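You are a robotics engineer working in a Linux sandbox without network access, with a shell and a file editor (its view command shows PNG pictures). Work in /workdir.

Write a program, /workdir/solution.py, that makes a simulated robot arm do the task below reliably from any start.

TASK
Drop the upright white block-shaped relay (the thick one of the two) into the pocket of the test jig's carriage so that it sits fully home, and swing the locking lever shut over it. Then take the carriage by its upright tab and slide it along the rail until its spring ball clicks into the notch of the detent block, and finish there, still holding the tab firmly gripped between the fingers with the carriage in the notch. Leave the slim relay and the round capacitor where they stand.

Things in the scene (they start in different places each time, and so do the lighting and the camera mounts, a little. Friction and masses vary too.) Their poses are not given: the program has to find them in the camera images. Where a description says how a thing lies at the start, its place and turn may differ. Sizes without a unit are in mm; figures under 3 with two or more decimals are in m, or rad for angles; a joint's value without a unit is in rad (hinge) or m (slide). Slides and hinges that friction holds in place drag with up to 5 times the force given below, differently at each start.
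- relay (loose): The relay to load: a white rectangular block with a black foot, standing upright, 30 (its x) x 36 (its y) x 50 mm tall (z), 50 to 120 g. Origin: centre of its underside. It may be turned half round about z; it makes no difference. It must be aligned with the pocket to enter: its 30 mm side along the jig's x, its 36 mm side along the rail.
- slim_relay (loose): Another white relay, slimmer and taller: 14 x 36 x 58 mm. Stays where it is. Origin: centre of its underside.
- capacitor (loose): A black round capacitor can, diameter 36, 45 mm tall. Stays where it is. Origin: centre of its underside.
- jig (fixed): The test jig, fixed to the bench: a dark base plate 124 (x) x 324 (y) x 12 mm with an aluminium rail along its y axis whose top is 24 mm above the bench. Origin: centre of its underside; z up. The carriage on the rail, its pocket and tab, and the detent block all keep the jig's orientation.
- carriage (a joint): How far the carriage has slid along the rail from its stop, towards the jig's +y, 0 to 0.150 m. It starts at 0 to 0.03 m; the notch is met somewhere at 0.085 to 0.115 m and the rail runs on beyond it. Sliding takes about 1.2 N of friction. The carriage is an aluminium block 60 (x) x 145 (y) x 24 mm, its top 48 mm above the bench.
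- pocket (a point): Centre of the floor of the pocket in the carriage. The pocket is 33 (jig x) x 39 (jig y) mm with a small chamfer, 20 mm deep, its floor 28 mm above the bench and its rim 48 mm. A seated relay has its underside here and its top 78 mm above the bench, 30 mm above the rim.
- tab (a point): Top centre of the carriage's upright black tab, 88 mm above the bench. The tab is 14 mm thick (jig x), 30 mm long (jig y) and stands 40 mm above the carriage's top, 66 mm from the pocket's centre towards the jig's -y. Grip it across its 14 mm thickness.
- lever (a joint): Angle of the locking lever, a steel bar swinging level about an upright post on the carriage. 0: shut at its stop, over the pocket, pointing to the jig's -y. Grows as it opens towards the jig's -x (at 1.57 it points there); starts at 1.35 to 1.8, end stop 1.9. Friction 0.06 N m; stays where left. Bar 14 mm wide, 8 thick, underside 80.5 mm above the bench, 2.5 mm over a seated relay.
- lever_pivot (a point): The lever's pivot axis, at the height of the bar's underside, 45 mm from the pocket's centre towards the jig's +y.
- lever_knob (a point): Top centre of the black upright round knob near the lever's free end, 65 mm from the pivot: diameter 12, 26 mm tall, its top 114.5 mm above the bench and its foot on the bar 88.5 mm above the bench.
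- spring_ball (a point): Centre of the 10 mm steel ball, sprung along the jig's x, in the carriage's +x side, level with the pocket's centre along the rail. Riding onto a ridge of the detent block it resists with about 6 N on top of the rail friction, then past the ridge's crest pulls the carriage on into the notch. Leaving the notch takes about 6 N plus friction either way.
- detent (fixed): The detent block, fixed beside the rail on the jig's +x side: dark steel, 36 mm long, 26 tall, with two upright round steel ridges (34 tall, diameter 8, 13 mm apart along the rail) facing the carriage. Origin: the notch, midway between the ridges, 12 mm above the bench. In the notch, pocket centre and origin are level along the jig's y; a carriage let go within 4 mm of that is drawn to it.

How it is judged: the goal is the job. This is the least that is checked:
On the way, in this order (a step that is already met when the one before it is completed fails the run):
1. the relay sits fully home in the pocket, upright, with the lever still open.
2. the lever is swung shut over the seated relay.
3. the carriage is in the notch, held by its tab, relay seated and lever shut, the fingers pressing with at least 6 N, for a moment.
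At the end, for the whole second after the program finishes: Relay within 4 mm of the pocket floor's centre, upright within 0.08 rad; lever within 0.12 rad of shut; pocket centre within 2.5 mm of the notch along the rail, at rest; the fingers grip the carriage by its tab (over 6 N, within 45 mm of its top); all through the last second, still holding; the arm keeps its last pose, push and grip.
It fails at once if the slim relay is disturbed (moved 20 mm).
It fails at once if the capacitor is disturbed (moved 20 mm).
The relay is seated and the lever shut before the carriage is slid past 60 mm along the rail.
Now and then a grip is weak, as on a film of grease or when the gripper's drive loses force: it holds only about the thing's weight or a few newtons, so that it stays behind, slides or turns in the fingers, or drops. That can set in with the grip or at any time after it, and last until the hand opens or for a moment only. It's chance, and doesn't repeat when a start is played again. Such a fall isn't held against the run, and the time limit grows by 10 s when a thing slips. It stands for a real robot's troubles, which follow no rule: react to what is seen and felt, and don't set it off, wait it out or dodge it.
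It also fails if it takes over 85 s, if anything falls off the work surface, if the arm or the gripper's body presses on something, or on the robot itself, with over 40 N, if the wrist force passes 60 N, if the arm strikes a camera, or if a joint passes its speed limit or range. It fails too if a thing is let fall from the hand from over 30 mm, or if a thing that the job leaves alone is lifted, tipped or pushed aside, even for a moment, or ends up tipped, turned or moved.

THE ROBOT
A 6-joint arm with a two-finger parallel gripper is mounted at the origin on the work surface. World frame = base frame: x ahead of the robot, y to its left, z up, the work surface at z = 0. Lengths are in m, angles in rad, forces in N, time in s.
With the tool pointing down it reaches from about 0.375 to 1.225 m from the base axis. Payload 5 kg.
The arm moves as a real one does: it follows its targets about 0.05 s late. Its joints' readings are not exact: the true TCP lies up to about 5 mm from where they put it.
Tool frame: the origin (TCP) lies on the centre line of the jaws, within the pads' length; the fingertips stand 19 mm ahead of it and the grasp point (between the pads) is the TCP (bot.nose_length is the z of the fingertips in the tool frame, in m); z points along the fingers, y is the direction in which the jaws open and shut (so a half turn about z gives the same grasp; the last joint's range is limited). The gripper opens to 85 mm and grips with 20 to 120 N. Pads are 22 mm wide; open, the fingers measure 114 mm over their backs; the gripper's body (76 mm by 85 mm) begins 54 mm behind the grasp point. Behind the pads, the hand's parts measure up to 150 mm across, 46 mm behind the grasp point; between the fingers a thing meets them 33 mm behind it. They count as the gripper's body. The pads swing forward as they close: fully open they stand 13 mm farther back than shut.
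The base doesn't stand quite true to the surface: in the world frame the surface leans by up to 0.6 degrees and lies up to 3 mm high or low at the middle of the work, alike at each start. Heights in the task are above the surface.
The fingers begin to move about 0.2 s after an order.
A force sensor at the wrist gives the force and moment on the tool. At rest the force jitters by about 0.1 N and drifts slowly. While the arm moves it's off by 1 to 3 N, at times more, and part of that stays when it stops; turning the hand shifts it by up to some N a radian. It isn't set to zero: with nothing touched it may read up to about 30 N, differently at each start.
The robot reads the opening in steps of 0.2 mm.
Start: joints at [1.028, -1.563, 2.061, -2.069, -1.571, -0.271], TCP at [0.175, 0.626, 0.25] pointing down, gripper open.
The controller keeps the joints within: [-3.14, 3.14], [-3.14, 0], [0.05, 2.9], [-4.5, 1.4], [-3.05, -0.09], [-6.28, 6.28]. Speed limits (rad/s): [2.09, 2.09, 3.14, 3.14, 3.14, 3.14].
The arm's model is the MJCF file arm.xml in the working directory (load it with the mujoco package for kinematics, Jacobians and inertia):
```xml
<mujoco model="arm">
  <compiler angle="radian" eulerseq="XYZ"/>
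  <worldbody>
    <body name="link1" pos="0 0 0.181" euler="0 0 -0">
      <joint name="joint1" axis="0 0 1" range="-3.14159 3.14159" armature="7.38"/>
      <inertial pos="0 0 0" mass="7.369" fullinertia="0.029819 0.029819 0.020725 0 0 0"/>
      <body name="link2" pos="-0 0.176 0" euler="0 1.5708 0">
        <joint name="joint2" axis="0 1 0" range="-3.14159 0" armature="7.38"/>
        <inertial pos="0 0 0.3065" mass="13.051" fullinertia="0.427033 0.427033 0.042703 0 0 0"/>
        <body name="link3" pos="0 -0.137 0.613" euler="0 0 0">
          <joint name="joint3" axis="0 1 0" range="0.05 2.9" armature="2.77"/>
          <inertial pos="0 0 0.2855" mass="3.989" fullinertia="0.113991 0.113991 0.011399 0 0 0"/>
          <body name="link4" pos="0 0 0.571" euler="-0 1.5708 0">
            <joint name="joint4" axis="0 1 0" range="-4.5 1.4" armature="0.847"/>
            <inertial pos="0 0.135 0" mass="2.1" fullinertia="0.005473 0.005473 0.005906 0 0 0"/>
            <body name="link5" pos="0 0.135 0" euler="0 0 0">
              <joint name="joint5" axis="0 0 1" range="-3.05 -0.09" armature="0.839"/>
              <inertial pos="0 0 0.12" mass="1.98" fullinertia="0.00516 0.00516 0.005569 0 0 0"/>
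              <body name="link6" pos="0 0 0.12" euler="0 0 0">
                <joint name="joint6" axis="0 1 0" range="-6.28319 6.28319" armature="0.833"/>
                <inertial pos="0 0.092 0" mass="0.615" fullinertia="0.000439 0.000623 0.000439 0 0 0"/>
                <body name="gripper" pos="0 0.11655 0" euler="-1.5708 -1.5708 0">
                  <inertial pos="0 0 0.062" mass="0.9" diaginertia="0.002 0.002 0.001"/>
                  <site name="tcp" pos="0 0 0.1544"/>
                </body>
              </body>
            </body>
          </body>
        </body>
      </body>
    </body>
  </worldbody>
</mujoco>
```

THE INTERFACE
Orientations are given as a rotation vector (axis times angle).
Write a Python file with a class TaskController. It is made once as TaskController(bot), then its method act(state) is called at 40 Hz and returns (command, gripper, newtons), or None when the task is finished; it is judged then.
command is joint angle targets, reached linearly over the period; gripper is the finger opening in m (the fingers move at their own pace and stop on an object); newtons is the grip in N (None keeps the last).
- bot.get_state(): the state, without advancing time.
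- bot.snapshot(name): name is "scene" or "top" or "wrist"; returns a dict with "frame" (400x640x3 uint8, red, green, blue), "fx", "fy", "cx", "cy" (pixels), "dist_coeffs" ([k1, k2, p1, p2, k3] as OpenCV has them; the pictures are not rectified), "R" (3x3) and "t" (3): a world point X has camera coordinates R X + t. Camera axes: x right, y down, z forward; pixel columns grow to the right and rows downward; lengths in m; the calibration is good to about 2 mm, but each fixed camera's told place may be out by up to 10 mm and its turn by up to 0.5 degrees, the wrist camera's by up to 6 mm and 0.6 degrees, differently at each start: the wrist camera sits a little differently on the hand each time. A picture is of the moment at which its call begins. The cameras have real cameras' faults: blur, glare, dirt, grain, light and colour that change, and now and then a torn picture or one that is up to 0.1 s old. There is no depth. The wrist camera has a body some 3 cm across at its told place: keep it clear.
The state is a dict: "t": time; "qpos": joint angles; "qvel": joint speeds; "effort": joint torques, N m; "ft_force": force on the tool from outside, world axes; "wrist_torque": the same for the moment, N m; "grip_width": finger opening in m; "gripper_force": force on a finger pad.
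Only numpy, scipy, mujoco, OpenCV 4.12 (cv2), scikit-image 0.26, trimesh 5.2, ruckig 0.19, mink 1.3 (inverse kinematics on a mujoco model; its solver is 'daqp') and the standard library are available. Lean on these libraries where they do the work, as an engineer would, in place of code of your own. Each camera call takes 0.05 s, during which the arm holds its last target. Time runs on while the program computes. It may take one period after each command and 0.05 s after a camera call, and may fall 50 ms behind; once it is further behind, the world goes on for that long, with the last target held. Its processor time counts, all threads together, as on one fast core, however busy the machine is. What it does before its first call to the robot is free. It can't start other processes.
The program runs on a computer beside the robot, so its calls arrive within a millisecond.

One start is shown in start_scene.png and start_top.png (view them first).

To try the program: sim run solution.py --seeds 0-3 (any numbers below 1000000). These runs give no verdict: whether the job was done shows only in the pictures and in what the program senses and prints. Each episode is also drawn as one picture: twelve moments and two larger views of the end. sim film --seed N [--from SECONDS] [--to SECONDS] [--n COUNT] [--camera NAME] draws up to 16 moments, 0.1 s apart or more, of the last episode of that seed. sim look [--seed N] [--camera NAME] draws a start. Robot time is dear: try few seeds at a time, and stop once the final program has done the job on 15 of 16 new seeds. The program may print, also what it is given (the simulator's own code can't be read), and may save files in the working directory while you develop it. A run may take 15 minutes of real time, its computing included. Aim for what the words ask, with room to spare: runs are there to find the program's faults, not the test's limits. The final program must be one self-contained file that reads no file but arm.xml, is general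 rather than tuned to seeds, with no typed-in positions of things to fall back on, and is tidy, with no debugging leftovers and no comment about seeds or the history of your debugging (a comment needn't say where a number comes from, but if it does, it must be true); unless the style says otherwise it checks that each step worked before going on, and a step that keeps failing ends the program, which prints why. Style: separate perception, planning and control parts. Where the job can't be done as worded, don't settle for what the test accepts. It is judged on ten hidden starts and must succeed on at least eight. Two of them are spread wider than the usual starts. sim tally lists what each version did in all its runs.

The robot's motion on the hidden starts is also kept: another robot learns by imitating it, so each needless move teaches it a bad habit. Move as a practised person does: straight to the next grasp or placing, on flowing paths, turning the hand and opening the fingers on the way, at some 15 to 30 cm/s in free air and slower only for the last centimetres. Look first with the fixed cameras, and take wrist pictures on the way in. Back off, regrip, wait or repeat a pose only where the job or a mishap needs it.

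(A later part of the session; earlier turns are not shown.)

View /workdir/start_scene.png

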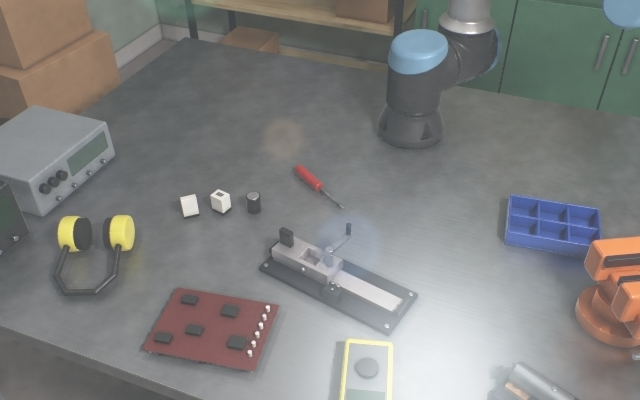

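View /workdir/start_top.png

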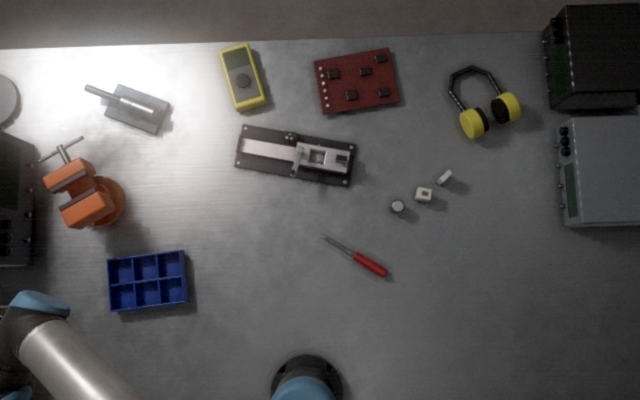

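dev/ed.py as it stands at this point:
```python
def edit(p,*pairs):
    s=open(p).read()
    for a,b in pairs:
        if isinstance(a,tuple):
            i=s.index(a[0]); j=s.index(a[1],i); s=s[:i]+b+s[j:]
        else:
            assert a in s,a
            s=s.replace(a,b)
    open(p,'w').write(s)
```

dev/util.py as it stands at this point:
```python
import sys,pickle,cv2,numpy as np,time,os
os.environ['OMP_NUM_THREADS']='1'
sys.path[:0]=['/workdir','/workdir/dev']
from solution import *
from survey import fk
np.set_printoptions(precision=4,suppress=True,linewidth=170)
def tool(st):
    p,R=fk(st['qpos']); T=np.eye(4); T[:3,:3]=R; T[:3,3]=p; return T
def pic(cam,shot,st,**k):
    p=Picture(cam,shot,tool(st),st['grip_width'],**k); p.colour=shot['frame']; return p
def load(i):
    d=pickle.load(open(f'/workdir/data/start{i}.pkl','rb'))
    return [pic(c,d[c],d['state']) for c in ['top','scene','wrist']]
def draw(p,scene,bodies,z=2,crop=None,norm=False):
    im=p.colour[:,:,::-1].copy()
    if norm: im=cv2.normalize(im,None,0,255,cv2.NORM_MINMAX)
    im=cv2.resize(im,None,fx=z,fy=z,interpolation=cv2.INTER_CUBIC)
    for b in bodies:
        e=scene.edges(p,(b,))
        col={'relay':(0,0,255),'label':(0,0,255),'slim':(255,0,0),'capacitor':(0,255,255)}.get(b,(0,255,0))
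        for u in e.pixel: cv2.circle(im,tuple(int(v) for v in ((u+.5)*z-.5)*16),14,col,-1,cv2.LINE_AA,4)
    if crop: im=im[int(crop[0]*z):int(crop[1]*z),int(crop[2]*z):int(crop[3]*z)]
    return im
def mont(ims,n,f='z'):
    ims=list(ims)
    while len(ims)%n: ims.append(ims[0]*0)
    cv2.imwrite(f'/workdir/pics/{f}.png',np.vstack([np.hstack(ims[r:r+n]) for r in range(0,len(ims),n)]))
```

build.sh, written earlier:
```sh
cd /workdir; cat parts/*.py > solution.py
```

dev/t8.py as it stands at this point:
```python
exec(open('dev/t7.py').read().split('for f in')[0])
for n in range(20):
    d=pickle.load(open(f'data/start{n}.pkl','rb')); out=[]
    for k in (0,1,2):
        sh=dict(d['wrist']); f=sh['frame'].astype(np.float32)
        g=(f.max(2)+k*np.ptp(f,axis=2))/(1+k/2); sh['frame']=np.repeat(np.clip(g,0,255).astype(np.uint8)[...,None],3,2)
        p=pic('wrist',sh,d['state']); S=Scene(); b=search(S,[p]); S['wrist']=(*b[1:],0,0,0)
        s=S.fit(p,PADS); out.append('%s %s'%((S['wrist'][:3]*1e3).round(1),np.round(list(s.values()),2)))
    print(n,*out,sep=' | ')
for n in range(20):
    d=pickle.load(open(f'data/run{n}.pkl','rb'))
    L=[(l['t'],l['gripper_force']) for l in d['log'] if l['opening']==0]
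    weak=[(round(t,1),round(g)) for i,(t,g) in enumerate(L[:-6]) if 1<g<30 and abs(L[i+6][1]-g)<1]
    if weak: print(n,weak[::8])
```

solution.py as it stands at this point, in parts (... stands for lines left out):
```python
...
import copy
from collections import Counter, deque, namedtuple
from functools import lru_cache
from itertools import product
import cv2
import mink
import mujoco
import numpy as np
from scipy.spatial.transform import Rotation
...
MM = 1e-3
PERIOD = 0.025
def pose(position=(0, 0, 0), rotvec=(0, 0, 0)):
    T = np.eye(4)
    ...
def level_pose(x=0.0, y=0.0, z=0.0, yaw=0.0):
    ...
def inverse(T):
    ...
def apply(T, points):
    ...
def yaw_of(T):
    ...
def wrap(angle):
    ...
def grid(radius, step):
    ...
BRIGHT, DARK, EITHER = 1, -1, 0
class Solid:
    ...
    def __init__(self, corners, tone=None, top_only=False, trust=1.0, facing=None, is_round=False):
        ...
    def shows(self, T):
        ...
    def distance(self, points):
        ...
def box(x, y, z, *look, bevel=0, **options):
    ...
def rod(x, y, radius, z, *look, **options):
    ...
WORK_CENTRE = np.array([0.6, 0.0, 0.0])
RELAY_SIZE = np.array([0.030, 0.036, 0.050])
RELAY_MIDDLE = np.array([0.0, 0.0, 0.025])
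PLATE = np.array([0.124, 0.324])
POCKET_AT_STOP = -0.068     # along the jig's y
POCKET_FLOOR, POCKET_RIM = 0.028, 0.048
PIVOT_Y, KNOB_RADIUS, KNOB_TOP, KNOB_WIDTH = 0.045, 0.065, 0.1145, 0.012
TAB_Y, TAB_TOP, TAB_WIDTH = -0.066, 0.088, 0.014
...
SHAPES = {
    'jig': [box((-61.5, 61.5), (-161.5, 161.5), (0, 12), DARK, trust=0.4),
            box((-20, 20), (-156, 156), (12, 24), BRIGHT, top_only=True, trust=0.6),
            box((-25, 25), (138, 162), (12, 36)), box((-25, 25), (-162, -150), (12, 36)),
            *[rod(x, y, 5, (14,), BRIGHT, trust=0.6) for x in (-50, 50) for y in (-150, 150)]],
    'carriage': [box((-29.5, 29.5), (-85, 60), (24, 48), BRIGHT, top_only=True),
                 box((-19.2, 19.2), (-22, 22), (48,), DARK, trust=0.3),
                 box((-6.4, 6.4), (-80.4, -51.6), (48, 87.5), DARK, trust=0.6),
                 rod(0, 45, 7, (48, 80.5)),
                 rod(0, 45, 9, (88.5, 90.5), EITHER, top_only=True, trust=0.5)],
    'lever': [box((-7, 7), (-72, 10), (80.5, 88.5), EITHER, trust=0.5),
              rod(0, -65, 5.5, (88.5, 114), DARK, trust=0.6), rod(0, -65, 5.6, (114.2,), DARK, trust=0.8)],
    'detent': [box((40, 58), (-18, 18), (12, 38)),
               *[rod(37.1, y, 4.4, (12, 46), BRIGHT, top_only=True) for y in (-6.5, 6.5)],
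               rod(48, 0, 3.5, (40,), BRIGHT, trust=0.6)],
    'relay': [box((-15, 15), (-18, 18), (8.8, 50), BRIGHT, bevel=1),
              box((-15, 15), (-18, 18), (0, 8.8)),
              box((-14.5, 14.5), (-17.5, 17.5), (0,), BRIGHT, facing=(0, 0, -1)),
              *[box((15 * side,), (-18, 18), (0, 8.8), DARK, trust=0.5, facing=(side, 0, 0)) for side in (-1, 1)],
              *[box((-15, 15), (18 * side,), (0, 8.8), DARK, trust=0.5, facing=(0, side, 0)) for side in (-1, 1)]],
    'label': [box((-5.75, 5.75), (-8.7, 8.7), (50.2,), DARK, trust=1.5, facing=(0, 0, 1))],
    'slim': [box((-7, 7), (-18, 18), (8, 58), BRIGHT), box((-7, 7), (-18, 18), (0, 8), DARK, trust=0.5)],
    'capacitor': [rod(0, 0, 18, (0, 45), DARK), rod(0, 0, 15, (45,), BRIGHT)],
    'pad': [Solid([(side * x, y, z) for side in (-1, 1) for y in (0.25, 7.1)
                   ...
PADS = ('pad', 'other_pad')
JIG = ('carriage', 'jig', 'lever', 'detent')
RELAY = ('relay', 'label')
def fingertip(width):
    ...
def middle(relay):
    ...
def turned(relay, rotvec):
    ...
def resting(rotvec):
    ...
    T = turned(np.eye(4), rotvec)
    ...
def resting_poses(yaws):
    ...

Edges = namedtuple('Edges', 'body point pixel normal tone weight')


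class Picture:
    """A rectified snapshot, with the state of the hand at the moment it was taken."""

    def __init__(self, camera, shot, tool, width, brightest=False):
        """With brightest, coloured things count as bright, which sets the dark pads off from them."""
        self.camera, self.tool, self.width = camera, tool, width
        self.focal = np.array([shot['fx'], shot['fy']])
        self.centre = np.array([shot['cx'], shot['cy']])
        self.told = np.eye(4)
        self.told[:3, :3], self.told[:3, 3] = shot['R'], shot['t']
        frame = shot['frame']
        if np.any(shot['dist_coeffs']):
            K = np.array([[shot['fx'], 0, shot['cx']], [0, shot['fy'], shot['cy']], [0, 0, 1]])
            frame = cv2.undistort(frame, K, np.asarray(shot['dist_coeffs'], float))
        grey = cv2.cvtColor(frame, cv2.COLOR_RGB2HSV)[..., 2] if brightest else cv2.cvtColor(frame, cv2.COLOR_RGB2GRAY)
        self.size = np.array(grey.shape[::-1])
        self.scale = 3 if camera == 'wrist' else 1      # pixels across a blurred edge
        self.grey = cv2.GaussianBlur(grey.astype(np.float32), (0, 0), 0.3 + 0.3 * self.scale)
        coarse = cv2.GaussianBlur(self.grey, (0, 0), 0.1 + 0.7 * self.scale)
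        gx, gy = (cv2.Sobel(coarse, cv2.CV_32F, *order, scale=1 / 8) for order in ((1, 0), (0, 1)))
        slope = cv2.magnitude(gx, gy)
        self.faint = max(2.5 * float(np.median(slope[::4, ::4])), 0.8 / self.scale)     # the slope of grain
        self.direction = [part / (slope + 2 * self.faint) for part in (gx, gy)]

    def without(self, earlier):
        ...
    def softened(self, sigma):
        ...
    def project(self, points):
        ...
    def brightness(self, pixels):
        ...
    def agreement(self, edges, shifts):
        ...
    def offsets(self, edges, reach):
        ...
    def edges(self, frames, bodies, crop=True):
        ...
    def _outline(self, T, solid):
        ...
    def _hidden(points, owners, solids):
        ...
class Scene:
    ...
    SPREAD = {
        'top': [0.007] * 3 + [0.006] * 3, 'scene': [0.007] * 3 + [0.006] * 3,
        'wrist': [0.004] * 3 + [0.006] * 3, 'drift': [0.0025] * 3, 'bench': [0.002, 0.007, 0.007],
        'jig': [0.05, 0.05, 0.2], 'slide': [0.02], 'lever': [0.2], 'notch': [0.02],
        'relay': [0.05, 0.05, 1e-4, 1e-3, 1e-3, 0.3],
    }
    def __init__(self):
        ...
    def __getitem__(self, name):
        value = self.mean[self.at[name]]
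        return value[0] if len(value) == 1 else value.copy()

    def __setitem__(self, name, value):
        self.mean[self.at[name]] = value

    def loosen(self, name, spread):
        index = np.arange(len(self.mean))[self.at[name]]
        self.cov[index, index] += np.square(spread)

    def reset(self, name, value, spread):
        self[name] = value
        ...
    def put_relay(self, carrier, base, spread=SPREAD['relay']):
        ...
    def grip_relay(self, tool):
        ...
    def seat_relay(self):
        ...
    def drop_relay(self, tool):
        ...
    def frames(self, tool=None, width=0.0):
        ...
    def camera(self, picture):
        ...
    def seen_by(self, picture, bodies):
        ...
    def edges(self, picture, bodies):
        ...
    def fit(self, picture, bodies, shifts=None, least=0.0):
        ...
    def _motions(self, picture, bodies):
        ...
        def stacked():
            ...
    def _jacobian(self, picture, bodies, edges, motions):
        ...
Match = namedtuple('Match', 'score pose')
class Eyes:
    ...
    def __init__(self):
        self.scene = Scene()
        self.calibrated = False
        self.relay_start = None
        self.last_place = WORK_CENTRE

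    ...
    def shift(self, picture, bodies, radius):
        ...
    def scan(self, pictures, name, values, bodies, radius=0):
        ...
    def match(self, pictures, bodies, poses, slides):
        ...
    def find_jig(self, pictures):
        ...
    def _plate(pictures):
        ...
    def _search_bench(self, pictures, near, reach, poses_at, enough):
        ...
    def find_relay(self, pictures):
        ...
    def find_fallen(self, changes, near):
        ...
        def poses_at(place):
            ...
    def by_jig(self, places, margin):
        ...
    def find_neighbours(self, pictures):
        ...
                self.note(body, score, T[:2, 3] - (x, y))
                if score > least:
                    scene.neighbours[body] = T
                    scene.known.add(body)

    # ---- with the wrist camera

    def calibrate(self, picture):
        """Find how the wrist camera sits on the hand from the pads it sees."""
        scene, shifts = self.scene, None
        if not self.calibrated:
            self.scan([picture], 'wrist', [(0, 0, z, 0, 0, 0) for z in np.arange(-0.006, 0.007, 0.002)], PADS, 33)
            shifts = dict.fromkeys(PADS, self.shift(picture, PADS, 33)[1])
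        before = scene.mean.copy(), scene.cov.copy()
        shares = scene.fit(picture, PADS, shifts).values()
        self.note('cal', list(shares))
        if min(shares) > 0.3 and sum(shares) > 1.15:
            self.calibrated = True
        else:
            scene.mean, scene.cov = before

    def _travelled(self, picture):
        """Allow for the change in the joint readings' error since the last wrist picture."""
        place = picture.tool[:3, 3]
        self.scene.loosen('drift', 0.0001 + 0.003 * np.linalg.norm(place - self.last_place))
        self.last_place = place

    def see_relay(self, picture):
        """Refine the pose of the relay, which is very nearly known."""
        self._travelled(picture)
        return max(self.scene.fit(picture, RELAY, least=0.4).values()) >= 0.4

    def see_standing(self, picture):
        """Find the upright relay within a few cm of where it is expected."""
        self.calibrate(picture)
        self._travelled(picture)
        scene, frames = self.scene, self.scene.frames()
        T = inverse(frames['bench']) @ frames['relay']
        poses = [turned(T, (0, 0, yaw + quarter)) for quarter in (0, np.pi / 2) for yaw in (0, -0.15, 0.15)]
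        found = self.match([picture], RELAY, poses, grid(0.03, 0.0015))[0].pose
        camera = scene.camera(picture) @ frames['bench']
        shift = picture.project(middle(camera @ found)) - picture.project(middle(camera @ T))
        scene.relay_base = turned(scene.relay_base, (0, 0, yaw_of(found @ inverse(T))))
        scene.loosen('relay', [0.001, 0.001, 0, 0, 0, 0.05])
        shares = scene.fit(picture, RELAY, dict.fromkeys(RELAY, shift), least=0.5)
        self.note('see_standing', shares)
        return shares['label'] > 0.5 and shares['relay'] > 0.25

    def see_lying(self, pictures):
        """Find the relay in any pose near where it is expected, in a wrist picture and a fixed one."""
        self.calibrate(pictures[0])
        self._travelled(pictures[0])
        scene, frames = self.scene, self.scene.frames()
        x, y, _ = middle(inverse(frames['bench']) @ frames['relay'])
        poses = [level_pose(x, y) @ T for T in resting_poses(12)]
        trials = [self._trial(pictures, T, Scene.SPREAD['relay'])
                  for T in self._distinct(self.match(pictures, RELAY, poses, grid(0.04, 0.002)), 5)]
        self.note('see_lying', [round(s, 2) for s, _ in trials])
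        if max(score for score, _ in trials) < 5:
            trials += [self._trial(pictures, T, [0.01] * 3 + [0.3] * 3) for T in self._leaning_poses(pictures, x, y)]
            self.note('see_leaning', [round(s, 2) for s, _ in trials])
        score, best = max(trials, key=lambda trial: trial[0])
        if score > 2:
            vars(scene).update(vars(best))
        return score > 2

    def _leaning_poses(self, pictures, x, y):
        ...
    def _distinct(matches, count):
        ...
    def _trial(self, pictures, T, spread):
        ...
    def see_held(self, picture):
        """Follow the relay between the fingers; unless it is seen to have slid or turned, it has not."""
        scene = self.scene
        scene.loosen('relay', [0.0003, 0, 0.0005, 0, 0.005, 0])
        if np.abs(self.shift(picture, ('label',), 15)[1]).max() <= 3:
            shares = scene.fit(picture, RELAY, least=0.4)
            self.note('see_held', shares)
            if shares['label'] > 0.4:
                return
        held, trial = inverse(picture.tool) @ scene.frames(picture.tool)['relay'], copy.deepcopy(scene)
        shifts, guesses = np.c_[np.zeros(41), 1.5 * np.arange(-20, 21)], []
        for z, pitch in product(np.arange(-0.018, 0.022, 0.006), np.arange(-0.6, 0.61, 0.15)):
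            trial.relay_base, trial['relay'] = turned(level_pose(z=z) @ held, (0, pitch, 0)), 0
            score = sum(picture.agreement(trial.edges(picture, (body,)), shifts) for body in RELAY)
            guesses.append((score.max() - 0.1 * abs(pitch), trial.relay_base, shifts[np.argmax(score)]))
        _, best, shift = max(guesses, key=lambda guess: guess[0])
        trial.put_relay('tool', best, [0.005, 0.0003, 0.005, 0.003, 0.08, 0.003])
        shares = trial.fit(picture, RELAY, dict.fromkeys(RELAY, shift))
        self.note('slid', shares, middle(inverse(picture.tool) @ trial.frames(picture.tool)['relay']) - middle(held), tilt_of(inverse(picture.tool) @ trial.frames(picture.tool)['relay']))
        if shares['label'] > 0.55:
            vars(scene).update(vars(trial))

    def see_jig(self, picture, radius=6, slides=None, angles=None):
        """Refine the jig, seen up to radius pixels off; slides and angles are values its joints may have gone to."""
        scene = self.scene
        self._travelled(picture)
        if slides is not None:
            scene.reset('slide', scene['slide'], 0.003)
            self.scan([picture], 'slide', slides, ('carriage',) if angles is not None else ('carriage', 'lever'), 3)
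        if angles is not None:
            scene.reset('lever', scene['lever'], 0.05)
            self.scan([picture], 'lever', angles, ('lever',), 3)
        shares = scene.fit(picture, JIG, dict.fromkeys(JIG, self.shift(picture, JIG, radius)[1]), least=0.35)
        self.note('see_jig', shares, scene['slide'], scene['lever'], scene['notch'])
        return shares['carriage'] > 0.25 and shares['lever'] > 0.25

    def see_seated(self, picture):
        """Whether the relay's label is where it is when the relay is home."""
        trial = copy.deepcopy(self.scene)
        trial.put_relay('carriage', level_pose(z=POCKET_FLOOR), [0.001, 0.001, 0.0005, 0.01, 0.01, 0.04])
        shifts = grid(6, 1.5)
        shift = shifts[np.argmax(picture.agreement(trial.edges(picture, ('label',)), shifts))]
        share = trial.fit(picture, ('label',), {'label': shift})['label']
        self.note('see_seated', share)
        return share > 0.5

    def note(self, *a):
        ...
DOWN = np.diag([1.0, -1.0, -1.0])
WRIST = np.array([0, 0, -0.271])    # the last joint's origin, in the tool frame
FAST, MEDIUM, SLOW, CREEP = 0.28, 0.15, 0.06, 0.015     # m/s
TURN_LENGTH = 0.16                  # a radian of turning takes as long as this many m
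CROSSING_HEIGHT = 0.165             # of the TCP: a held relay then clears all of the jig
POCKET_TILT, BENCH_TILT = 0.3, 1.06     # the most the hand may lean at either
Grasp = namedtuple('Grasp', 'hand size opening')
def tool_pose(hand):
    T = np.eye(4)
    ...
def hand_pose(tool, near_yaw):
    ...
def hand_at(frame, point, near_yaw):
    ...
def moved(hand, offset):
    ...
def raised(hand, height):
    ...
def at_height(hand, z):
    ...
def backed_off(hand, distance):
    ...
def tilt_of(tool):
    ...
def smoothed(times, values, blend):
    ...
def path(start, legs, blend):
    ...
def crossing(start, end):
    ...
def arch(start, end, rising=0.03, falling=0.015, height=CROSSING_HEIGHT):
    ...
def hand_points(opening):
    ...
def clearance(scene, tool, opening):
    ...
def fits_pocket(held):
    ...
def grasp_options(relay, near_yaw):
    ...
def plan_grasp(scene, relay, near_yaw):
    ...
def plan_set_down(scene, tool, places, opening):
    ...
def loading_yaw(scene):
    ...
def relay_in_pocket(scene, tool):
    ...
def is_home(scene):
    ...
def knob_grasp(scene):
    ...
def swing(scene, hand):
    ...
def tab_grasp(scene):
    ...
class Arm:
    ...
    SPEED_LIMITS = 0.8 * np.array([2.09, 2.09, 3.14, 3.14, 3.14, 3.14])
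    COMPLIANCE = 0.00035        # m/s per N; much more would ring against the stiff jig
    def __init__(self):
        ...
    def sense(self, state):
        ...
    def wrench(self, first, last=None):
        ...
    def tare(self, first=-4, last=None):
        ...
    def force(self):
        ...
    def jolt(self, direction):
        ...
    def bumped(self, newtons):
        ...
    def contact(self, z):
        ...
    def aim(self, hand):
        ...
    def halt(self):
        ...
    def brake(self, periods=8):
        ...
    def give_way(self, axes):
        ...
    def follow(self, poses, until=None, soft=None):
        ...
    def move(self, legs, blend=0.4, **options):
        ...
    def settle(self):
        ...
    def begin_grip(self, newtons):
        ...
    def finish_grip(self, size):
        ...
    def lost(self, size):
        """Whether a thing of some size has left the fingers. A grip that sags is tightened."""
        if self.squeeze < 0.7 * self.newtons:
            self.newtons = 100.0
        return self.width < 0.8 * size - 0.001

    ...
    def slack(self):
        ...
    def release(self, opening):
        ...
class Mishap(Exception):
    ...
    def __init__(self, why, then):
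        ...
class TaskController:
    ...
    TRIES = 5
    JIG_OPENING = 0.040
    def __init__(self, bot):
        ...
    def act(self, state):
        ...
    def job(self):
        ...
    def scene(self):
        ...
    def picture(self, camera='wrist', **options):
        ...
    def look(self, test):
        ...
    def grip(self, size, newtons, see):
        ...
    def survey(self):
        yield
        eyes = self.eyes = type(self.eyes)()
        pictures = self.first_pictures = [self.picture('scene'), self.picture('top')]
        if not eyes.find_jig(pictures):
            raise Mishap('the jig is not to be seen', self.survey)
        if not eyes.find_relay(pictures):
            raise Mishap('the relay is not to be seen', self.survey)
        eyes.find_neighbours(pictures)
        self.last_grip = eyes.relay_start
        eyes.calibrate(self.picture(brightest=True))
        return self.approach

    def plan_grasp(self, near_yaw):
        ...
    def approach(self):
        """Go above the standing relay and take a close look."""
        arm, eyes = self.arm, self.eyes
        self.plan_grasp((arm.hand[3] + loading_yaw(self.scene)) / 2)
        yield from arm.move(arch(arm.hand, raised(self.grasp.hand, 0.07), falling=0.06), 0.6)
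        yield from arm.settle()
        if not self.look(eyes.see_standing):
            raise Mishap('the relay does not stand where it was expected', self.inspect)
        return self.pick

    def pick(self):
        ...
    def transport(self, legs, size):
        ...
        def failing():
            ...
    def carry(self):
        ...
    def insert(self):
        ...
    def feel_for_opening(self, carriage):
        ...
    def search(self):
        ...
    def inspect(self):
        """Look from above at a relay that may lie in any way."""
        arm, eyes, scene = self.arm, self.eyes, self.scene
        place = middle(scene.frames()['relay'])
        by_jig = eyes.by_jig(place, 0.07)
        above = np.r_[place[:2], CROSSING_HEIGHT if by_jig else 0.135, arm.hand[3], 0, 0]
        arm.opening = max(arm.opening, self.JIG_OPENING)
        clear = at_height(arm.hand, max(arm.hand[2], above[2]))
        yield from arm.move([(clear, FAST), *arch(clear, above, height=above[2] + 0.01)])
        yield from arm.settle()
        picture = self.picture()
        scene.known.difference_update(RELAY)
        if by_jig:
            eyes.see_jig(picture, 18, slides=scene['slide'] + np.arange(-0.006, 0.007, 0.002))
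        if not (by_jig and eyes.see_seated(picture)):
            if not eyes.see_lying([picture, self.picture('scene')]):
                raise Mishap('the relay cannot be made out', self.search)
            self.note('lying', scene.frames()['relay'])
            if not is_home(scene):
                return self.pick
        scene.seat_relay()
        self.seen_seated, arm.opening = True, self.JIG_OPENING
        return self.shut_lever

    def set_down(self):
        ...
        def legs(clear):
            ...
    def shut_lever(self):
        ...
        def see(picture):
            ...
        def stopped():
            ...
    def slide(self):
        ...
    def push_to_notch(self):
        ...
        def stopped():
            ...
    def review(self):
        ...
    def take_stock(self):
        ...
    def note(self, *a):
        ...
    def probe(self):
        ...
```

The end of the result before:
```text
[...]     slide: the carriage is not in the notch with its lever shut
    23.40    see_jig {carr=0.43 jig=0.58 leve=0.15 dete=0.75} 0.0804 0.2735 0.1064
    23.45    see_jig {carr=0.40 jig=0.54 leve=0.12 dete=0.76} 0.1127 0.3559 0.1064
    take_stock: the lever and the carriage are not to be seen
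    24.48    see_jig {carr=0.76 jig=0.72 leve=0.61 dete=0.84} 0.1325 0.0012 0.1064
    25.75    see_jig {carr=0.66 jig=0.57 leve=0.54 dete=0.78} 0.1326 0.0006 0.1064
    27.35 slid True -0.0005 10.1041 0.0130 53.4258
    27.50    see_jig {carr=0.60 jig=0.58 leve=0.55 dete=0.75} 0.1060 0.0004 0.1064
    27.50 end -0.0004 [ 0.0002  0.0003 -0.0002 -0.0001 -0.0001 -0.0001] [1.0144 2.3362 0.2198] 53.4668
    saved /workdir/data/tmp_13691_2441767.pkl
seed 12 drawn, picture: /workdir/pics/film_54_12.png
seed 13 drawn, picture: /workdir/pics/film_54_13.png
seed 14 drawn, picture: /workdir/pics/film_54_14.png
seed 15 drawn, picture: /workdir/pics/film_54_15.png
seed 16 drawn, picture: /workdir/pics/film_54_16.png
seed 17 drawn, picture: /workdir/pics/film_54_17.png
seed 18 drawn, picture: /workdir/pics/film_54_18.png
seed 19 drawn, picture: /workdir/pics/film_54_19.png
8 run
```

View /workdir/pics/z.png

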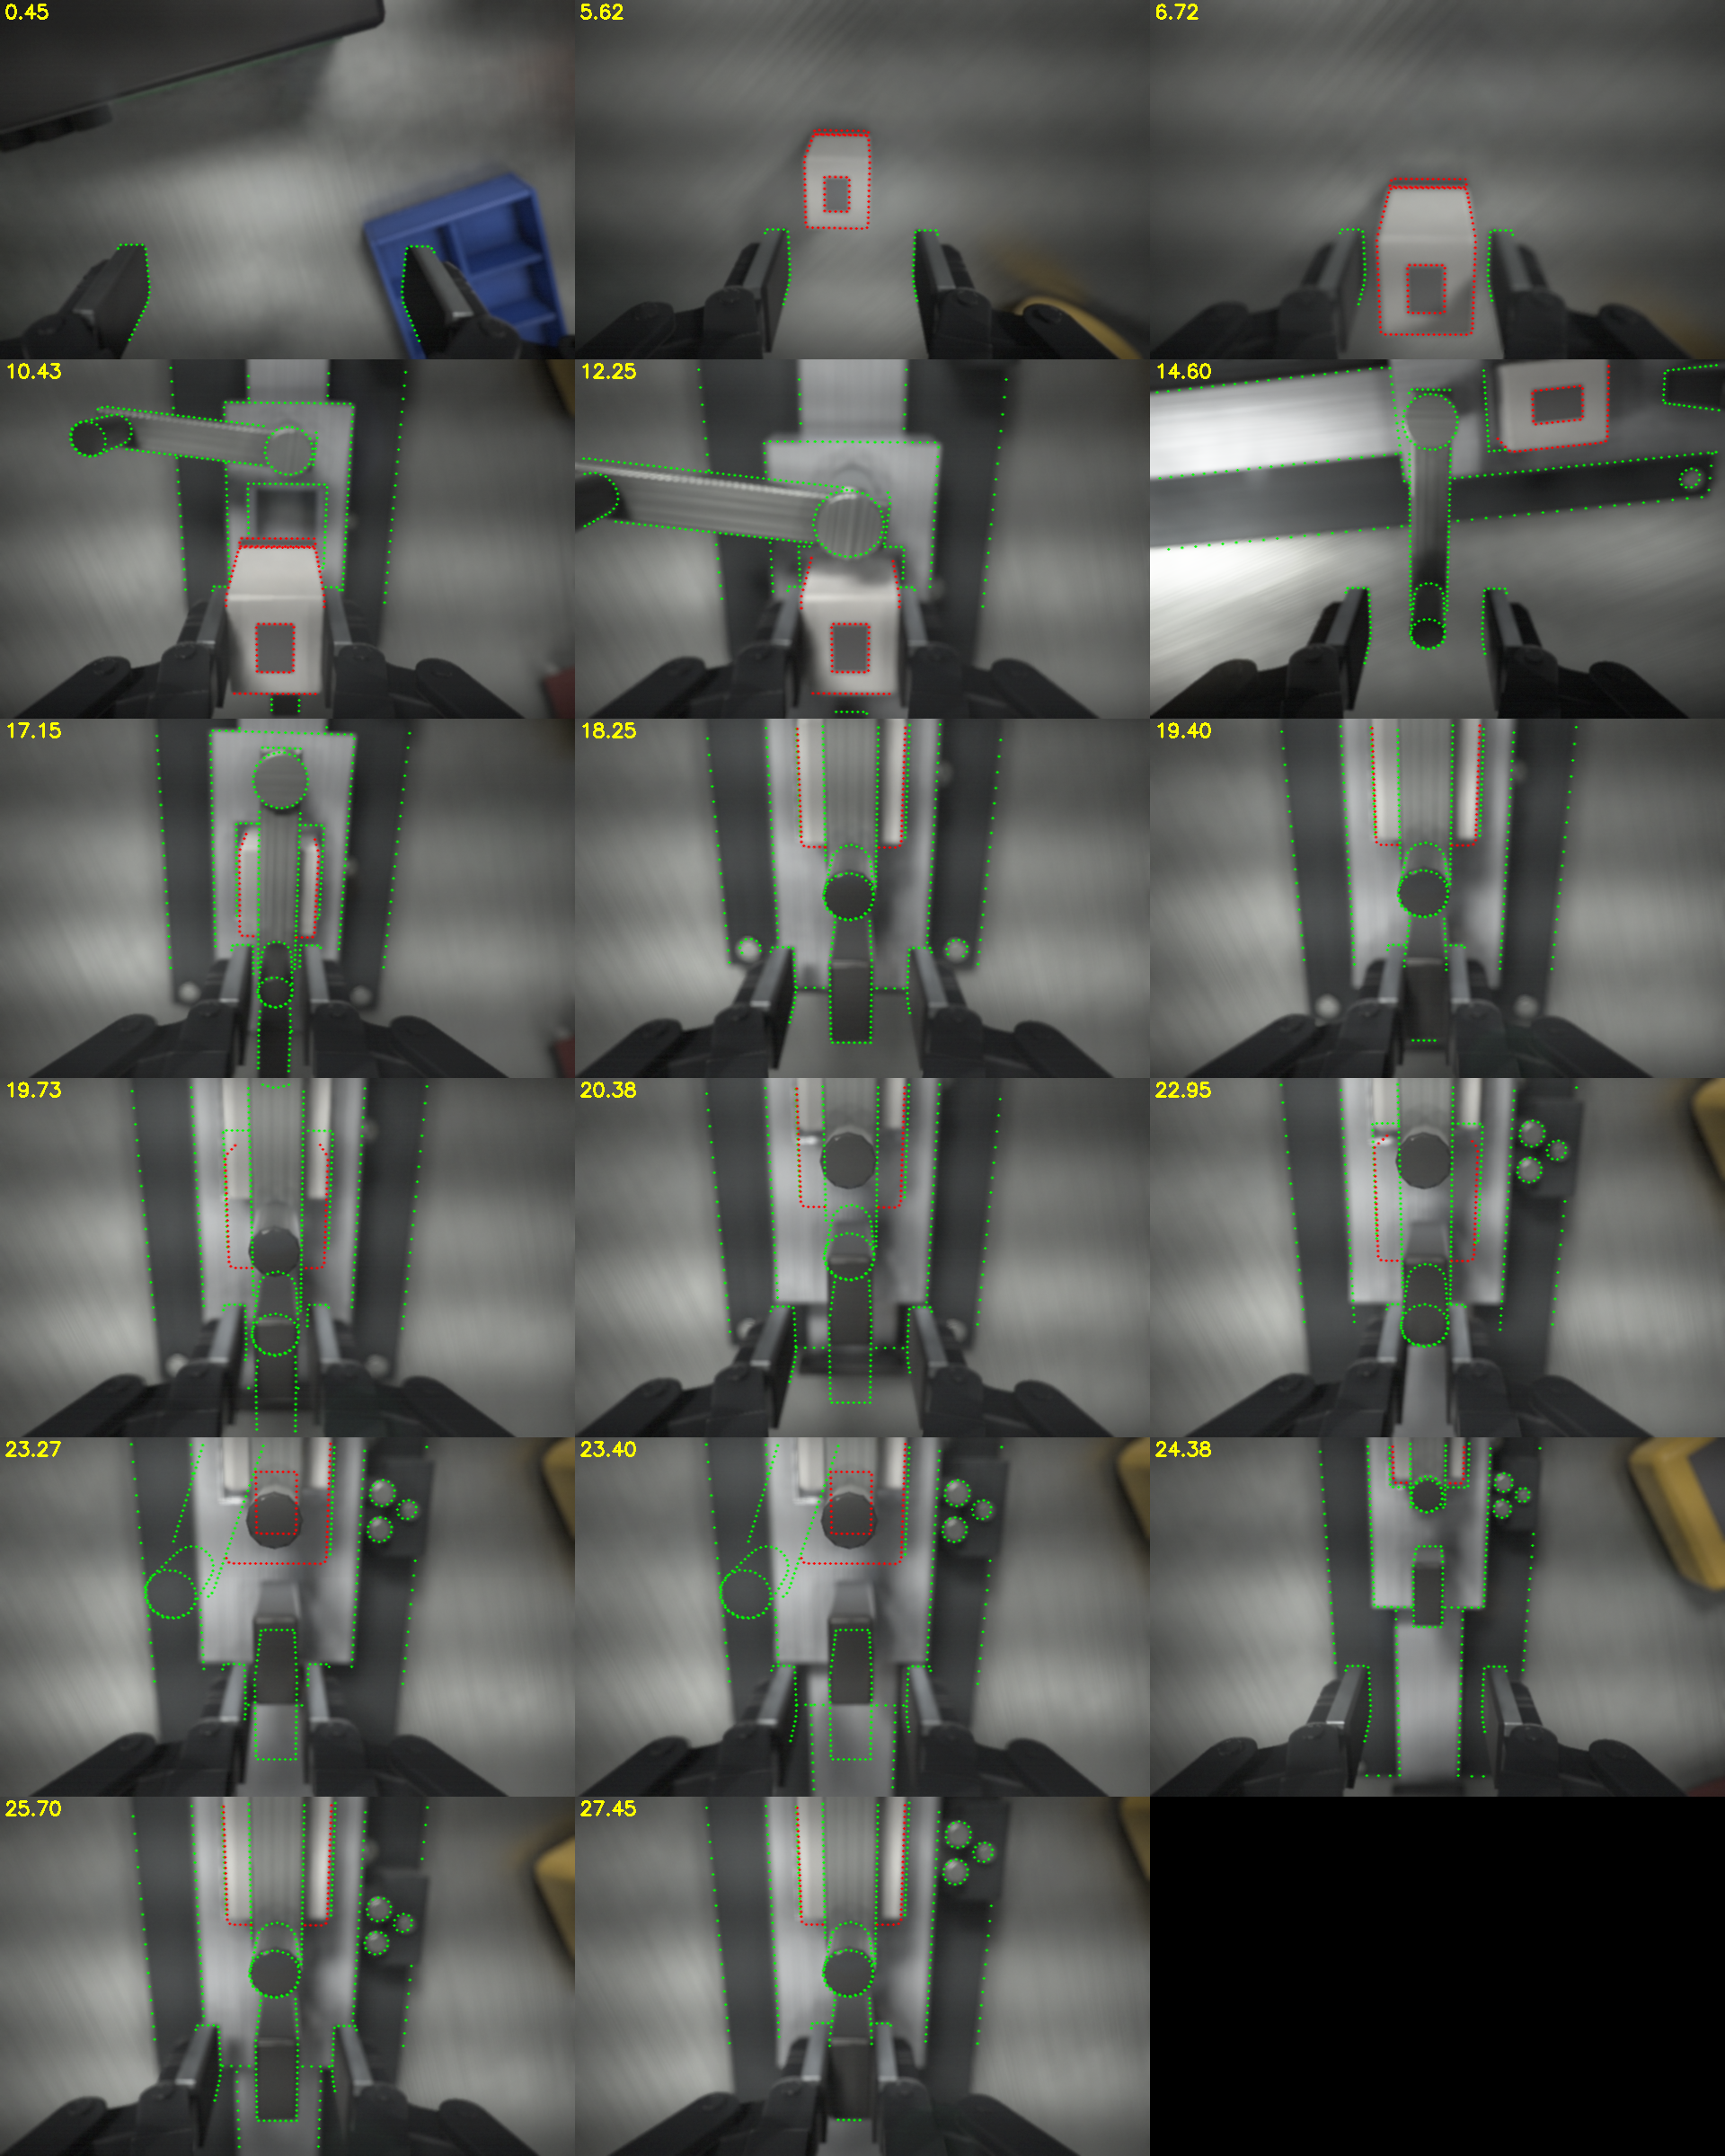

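```bash
cd /workdir && export OMP_NUM_THREADS=1; cp solution.py dev/prev_solution.py; python - <<'P'
import sys; sys.path.insert(0,'dev'); from ed import edit
edit('parts/2_percep.py',
('''    def __init__(self, camera, shot, tool, width, brightest=False):
        """With brightest, coloured things count as bright, which sets the dark pads off from them."""
''','''    def __init__(self, camera, shot, tool, width, vivid=False):
        """With vivid, coloured things count as bright, which sets the grey pads off from them."""
'''),
('''        grey = cv2.cvtColor(frame, cv2.COLOR_RGB2HSV)[..., 2] if brightest else cv2.cvtColor(frame, cv2.COLOR_RGB2GRAY)
''','''        grey = cv2.cvtColor(frame, cv2.COLOR_RGB2GRAY)
        if vivid:
            _, saturation, value = cv2.split(cv2.cvtColor(frame, cv2.COLOR_RGB2HSV))
            grey = value * (0.5 + saturation / np.float32(255))
'''),
('''    def loosen(self, name, spread):''','''    def adopt(self, trial):
        """Take over the estimate of a copy on which something has been tried."""
        vars(self).update(vars(trial))

    def loosen(self, name, spread):'''))
edit('parts/3_eyes.py',
('''        self.calibrated = False
''','''        self.calibrated, self.pad_pictures = False, []
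'''),
(('    def calibrate(self, picture):','    def _travelled(self, picture):'),
'''    def calibrate(self, picture):
        """Find how the wrist camera sits on the hand, from the pads in this picture and the earlier ones."""
        if self.calibrated:
            return True
        self.pad_pictures.append(picture)
        trial, slides, guesses = copy.deepcopy(self.scene), grid(0.009, 0.0006), []
        for z in np.arange(-5, 6) * 0.0015:
            trial['wrist'], score = (0, 0, z, 0, 0, 0), 0
            for view in self.pad_pictures:
                depth = trial.seen_by(view, PADS)['pad'][2, 3]
                score = score + view.agreement(trial.edges(view, PADS), slides * view.focal / depth)
            guesses.append((score.max(), *slides[np.argmax(score)], z))
        trial['wrist'] = (*max(guesses)[1:], 0, 0, 0)
        shares = [trial.fit(view, PADS, least=0.4) for view in self.pad_pictures]
        self.note('cal', shares, trial['wrist'])
        self.calibrated = all(max(share[pad] for share in shares) > 0.4 for pad in PADS)
        if self.calibrated:
            self.scene.adopt(trial)
        return self.calibrated

'''),
('''        """Find the upright relay within a few cm of where it is expected."""
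        self.calibrate(picture)
''','''        """Find the upright relay within a few cm of where it is expected."""
'''),
('''        self.calibrate(pictures[0])
''',''),
('''            vars(scene).update(vars(best))''','''            scene.adopt(best)'''),
('''            if shares['label'] > 0.4:
                return
''','''            if shares['label'] > 0.4:
                return True
'''),
('''            vars(scene).update(vars(trial))
''','''            scene.adopt(trial)
        return shares['label'] > 0.55
'''),
(('    def see_jig(self, picture','    def see_seated('),
'''    def see_jig(self, picture, radius=6, slides=None, angles=None):
        """Refine the jig, seen up to radius pixels off; slides and angles are values its joints may have gone to."""
        self._travelled(picture)
        scene, before = self.scene, copy.deepcopy(self.scene)
        for name, values, spread in (('slide', slides, 0.003), ('lever', angles, 0.05), ('slide', slides, 0.003)):
            if values is not None:
                scene.reset(name, scene[name], spread)
                self.scan([picture], name, values, ('carriage', 'lever'), 3)
        shares = scene.fit(picture, JIG, dict.fromkeys(JIG, self.shift(picture, JIG, radius)[1]))
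        self.note('see_jig', shares, scene['slide'], scene['lever'], scene['notch'])
        seen = min(shares['carriage'], shares['lever']) > 0.25
        if not seen:
            scene.adopt(before)
        return seen

'''))
edit('parts/5_ctrl.py',
('''        """Whether a thing of some size has left the fingers. A grip that sags is tightened."""
        if self.squeeze < 0.7 * self.newtons:
            self.newtons = 100.0
''','''        """Whether a thing of some size has left the fingers."""
'''),
('''        eyes.calibrate(self.picture(brightest=True))
''','''        eyes.pad_pictures.append(self.picture(vivid=True))
'''),
('''        if not self.look(eyes.see_standing):''','''        if not self.look(lambda picture: eyes.calibrate(picture) and eyes.see_standing(picture)):'''),
('''        scene.known.difference_update(RELAY)
        if by_jig:''','''        if not eyes.calibrate(picture):
            raise Mishap('the wrist camera cannot make out the pads', self.search)
        scene.known.difference_update(RELAY)
        if by_jig:'''),
)
P
sh dev/build.sh; cat > dev/t9.py <<'P'
# replay every jig look's final estimate: shares, and scans from displaced starts
from util import *
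rows=[]
for n in range(20):
    d=pickle.load(open(f'data/run{n}.pkl','rb')); ts=[t for t,k in d['notes'] if 'see_jig' in k]
    out=[]
    for s in d['shots']:
        if s['cam']!='wrist' or not any(0<t-s['st']['t']<.13 for t in ts): continue
        if n==17: continue
        S=Scene(); S.__dict__.update(copy.deepcopy(s['after']))
        if len(S.mean)!=len(Scene().mean): continue
        p=pic('wrist',s['shot'],s['st']); sh=copy.deepcopy(S).fit(p,JIG)
        E=Eyes(); E.scene=copy.deepcopy(S); E.last_place=p.tool[:3,3]; s0,l0=S['slide'],S['lever']
        E.scene['slide']=s0+.021; E.scene['lever']=l0+(.25 if l0>.1 else 0)
        ok=E.see_jig(p,slides=np.arange(max(s0+.021-.06,-.002),s0+.041,.002),angles=np.arange(0,1.92,.03))
        bad=abs(E.scene['slide']-s0)>.002 or abs(E.scene['lever']-l0)>.04
        out.append('%.1f:%.2f/%.2f%s'%(s['st']['t'],sh['carriage'],sh['lever'],'' if ok and not bad else ' [%s %.3f %.2f]'%(ok,E.scene['slide']-s0,E.scene['lever']-l0)))
    print(n,*out)
P
sed -i 's/brightest/vivid/' dev/*.py; python dev/t9.py
```

```text
0
1
2
3
4 9.7:0.77/0.77 [False 0.021 0.25] 17.2:0.63/0.74 [True -0.016 0.25] 19.5:0.76/0.61 20.6:0.63/0.56 [False 0.021 0.00] 22.8:0.71/0.36 [False 0.021 0.00] 24.0:0.78/0.60 [False 0.021 0.00] 25.1:0.73/0.55 [False 0.021 0.00] 25.6:0.69/0.59 [False 0.021 0.00]
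5 7.7:0.70/0.73 [False 0.021 0.25] 15.5:0.62/0.70 [True 0.008 -0.12] 18.0:0.71/0.66 19.1:0.62/0.62 21.4:0.61/0.66
6 8.6:0.71/0.65 [False 0.021 0.25] 16.1:0.52/0.69 18.5:0.76/0.68 19.6:0.81/0.73 [False 0.021 0.00] 21.9:0.77/0.75
7 8.4:0.74/0.69 [False 0.021 0.25] 16.1:0.56/0.67 [True 0.007 -0.11] 18.6:0.79/0.55 19.7:0.75/0.65 22.0:0.72/0.62
8 12.4:0.65/0.75 16.5:0.68/0.73 18.9:0.76/0.45 [True 0.000 0.21] 20.0:0.78/0.67 [False 0.021 0.00] 22.3:0.69/0.73 [False 0.021 0.00]
9 39.4:0.70/0.71 [False 0.021 0.25] 43.7:0.70/0.67 [True 0.009 -0.13] 46.3:0.70/0.61 47.4:0.65/0.76 49.6:0.71/0.76
10 11.9:0.74/0.00 [False 0.021 0.25] 21.2:0.62/0.00 [False 0.021 0.25] 52.2:0.73/0.67 [False 0.021 0.25] 56.3:0.55/0.68 [True -0.016 0.25] 58.6:0.78/0.47 59.7:0.69/0.66 [False 0.021 0.00] 61.8:0.75/0.74 [False 0.021 0.00]
11 22.1:0.00/0.00 [False 0.021 0.25] 41.6:0.68/0.00 [False 0.021 0.25] 46.9:0.74/0.68 [False 0.021 0.25] 51.1:0.70/0.69 [True -0.016 0.25] 53.5:0.74/0.56 [True 0.000 0.26] 54.6:0.71/0.62 [False 0.021 0.00] 56.8:0.72/0.65 [False 0.021 0.00]
12 12.9:0.59/0.69 42.8:0.51/0.68 [False 0.021 0.25] 47.1:0.61/0.65 [False 0.021 0.25] 49.7:0.66/0.62 50.8:0.50/0.74 52.8:0.53/0.76
13 8.7:0.61/0.67 [False 0.021 0.25] 9.5:0.72/0.79 15.1:0.68/0.70 20.6:0.68/0.74 35.5:0.64/0.70 [False 0.021 0.25] 39.7:0.68/0.71 [False 0.021 0.25] 42.4:0.71/0.56 43.5:0.69/0.70 [False 0.021 0.00] 45.7:0.71/0.72 [False 0.021 0.00]
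14 8.8:0.72/0.67 [True -0.005 0.08] 13.8:0.61/0.66 [True -0.014 0.22] 16.3:0.73/0.70 17.4:0.66/0.75 19.5:0.67/0.75
15 9.8:0.76/0.68 15.6:0.63/0.68 [True -0.014 0.22] 18.0:0.72/0.67 19.1:0.73/0.78 [False 0.021 0.00] 21.1:0.78/0.76 [False 0.021 0.00]
16 8.9:0.70/0.67 [False 0.021 0.25] 13.1:0.58/0.70 14.3:0.62/0.65 14.8:0.60/0.67 17.0:0.72/0.61 18.1:0.62/0.67 20.2:0.67/0.70
17
18 9.0:0.52/0.60 13.5:0.65/0.63 [False 0.021 0.25] 16.1:0.66/0.50 17.2:0.45/0.65 18.4:0.62/0.67 18.7:0.59/0.67 19.2:0.59/0.62 [False 0.021 0.00] 21.1:0.62/0.69
19 10.4:0.64/0.59 [False 0.021 0.25] 14.6:0.48/0.66 [True 0.011 -0.17] 17.1:0.76/0.48 [False 0.021 0.00] 18.2:0.70/0.55 [False 0.021 0.00] 19.4:0.63/0.58 [False 0.021 0.00] 19.7:0.54/0.33 [True 0.021 0.01] 20.4:0.48/0.15 [False 0.021 0.00] 22.9:0.57/0.31 [False 0.021 0.00] 23.3:0.33/0.10 [False 0.021 0.25] 23.4:0.39/0.11 [False 0.021 0.25] 24.4:0.77/0.61 [False 0.021 0.00] 25.7:0.66/0.53 [False 0.021 0.00] 27.4:0.60/0.55 [False 0.021 0.00]
```

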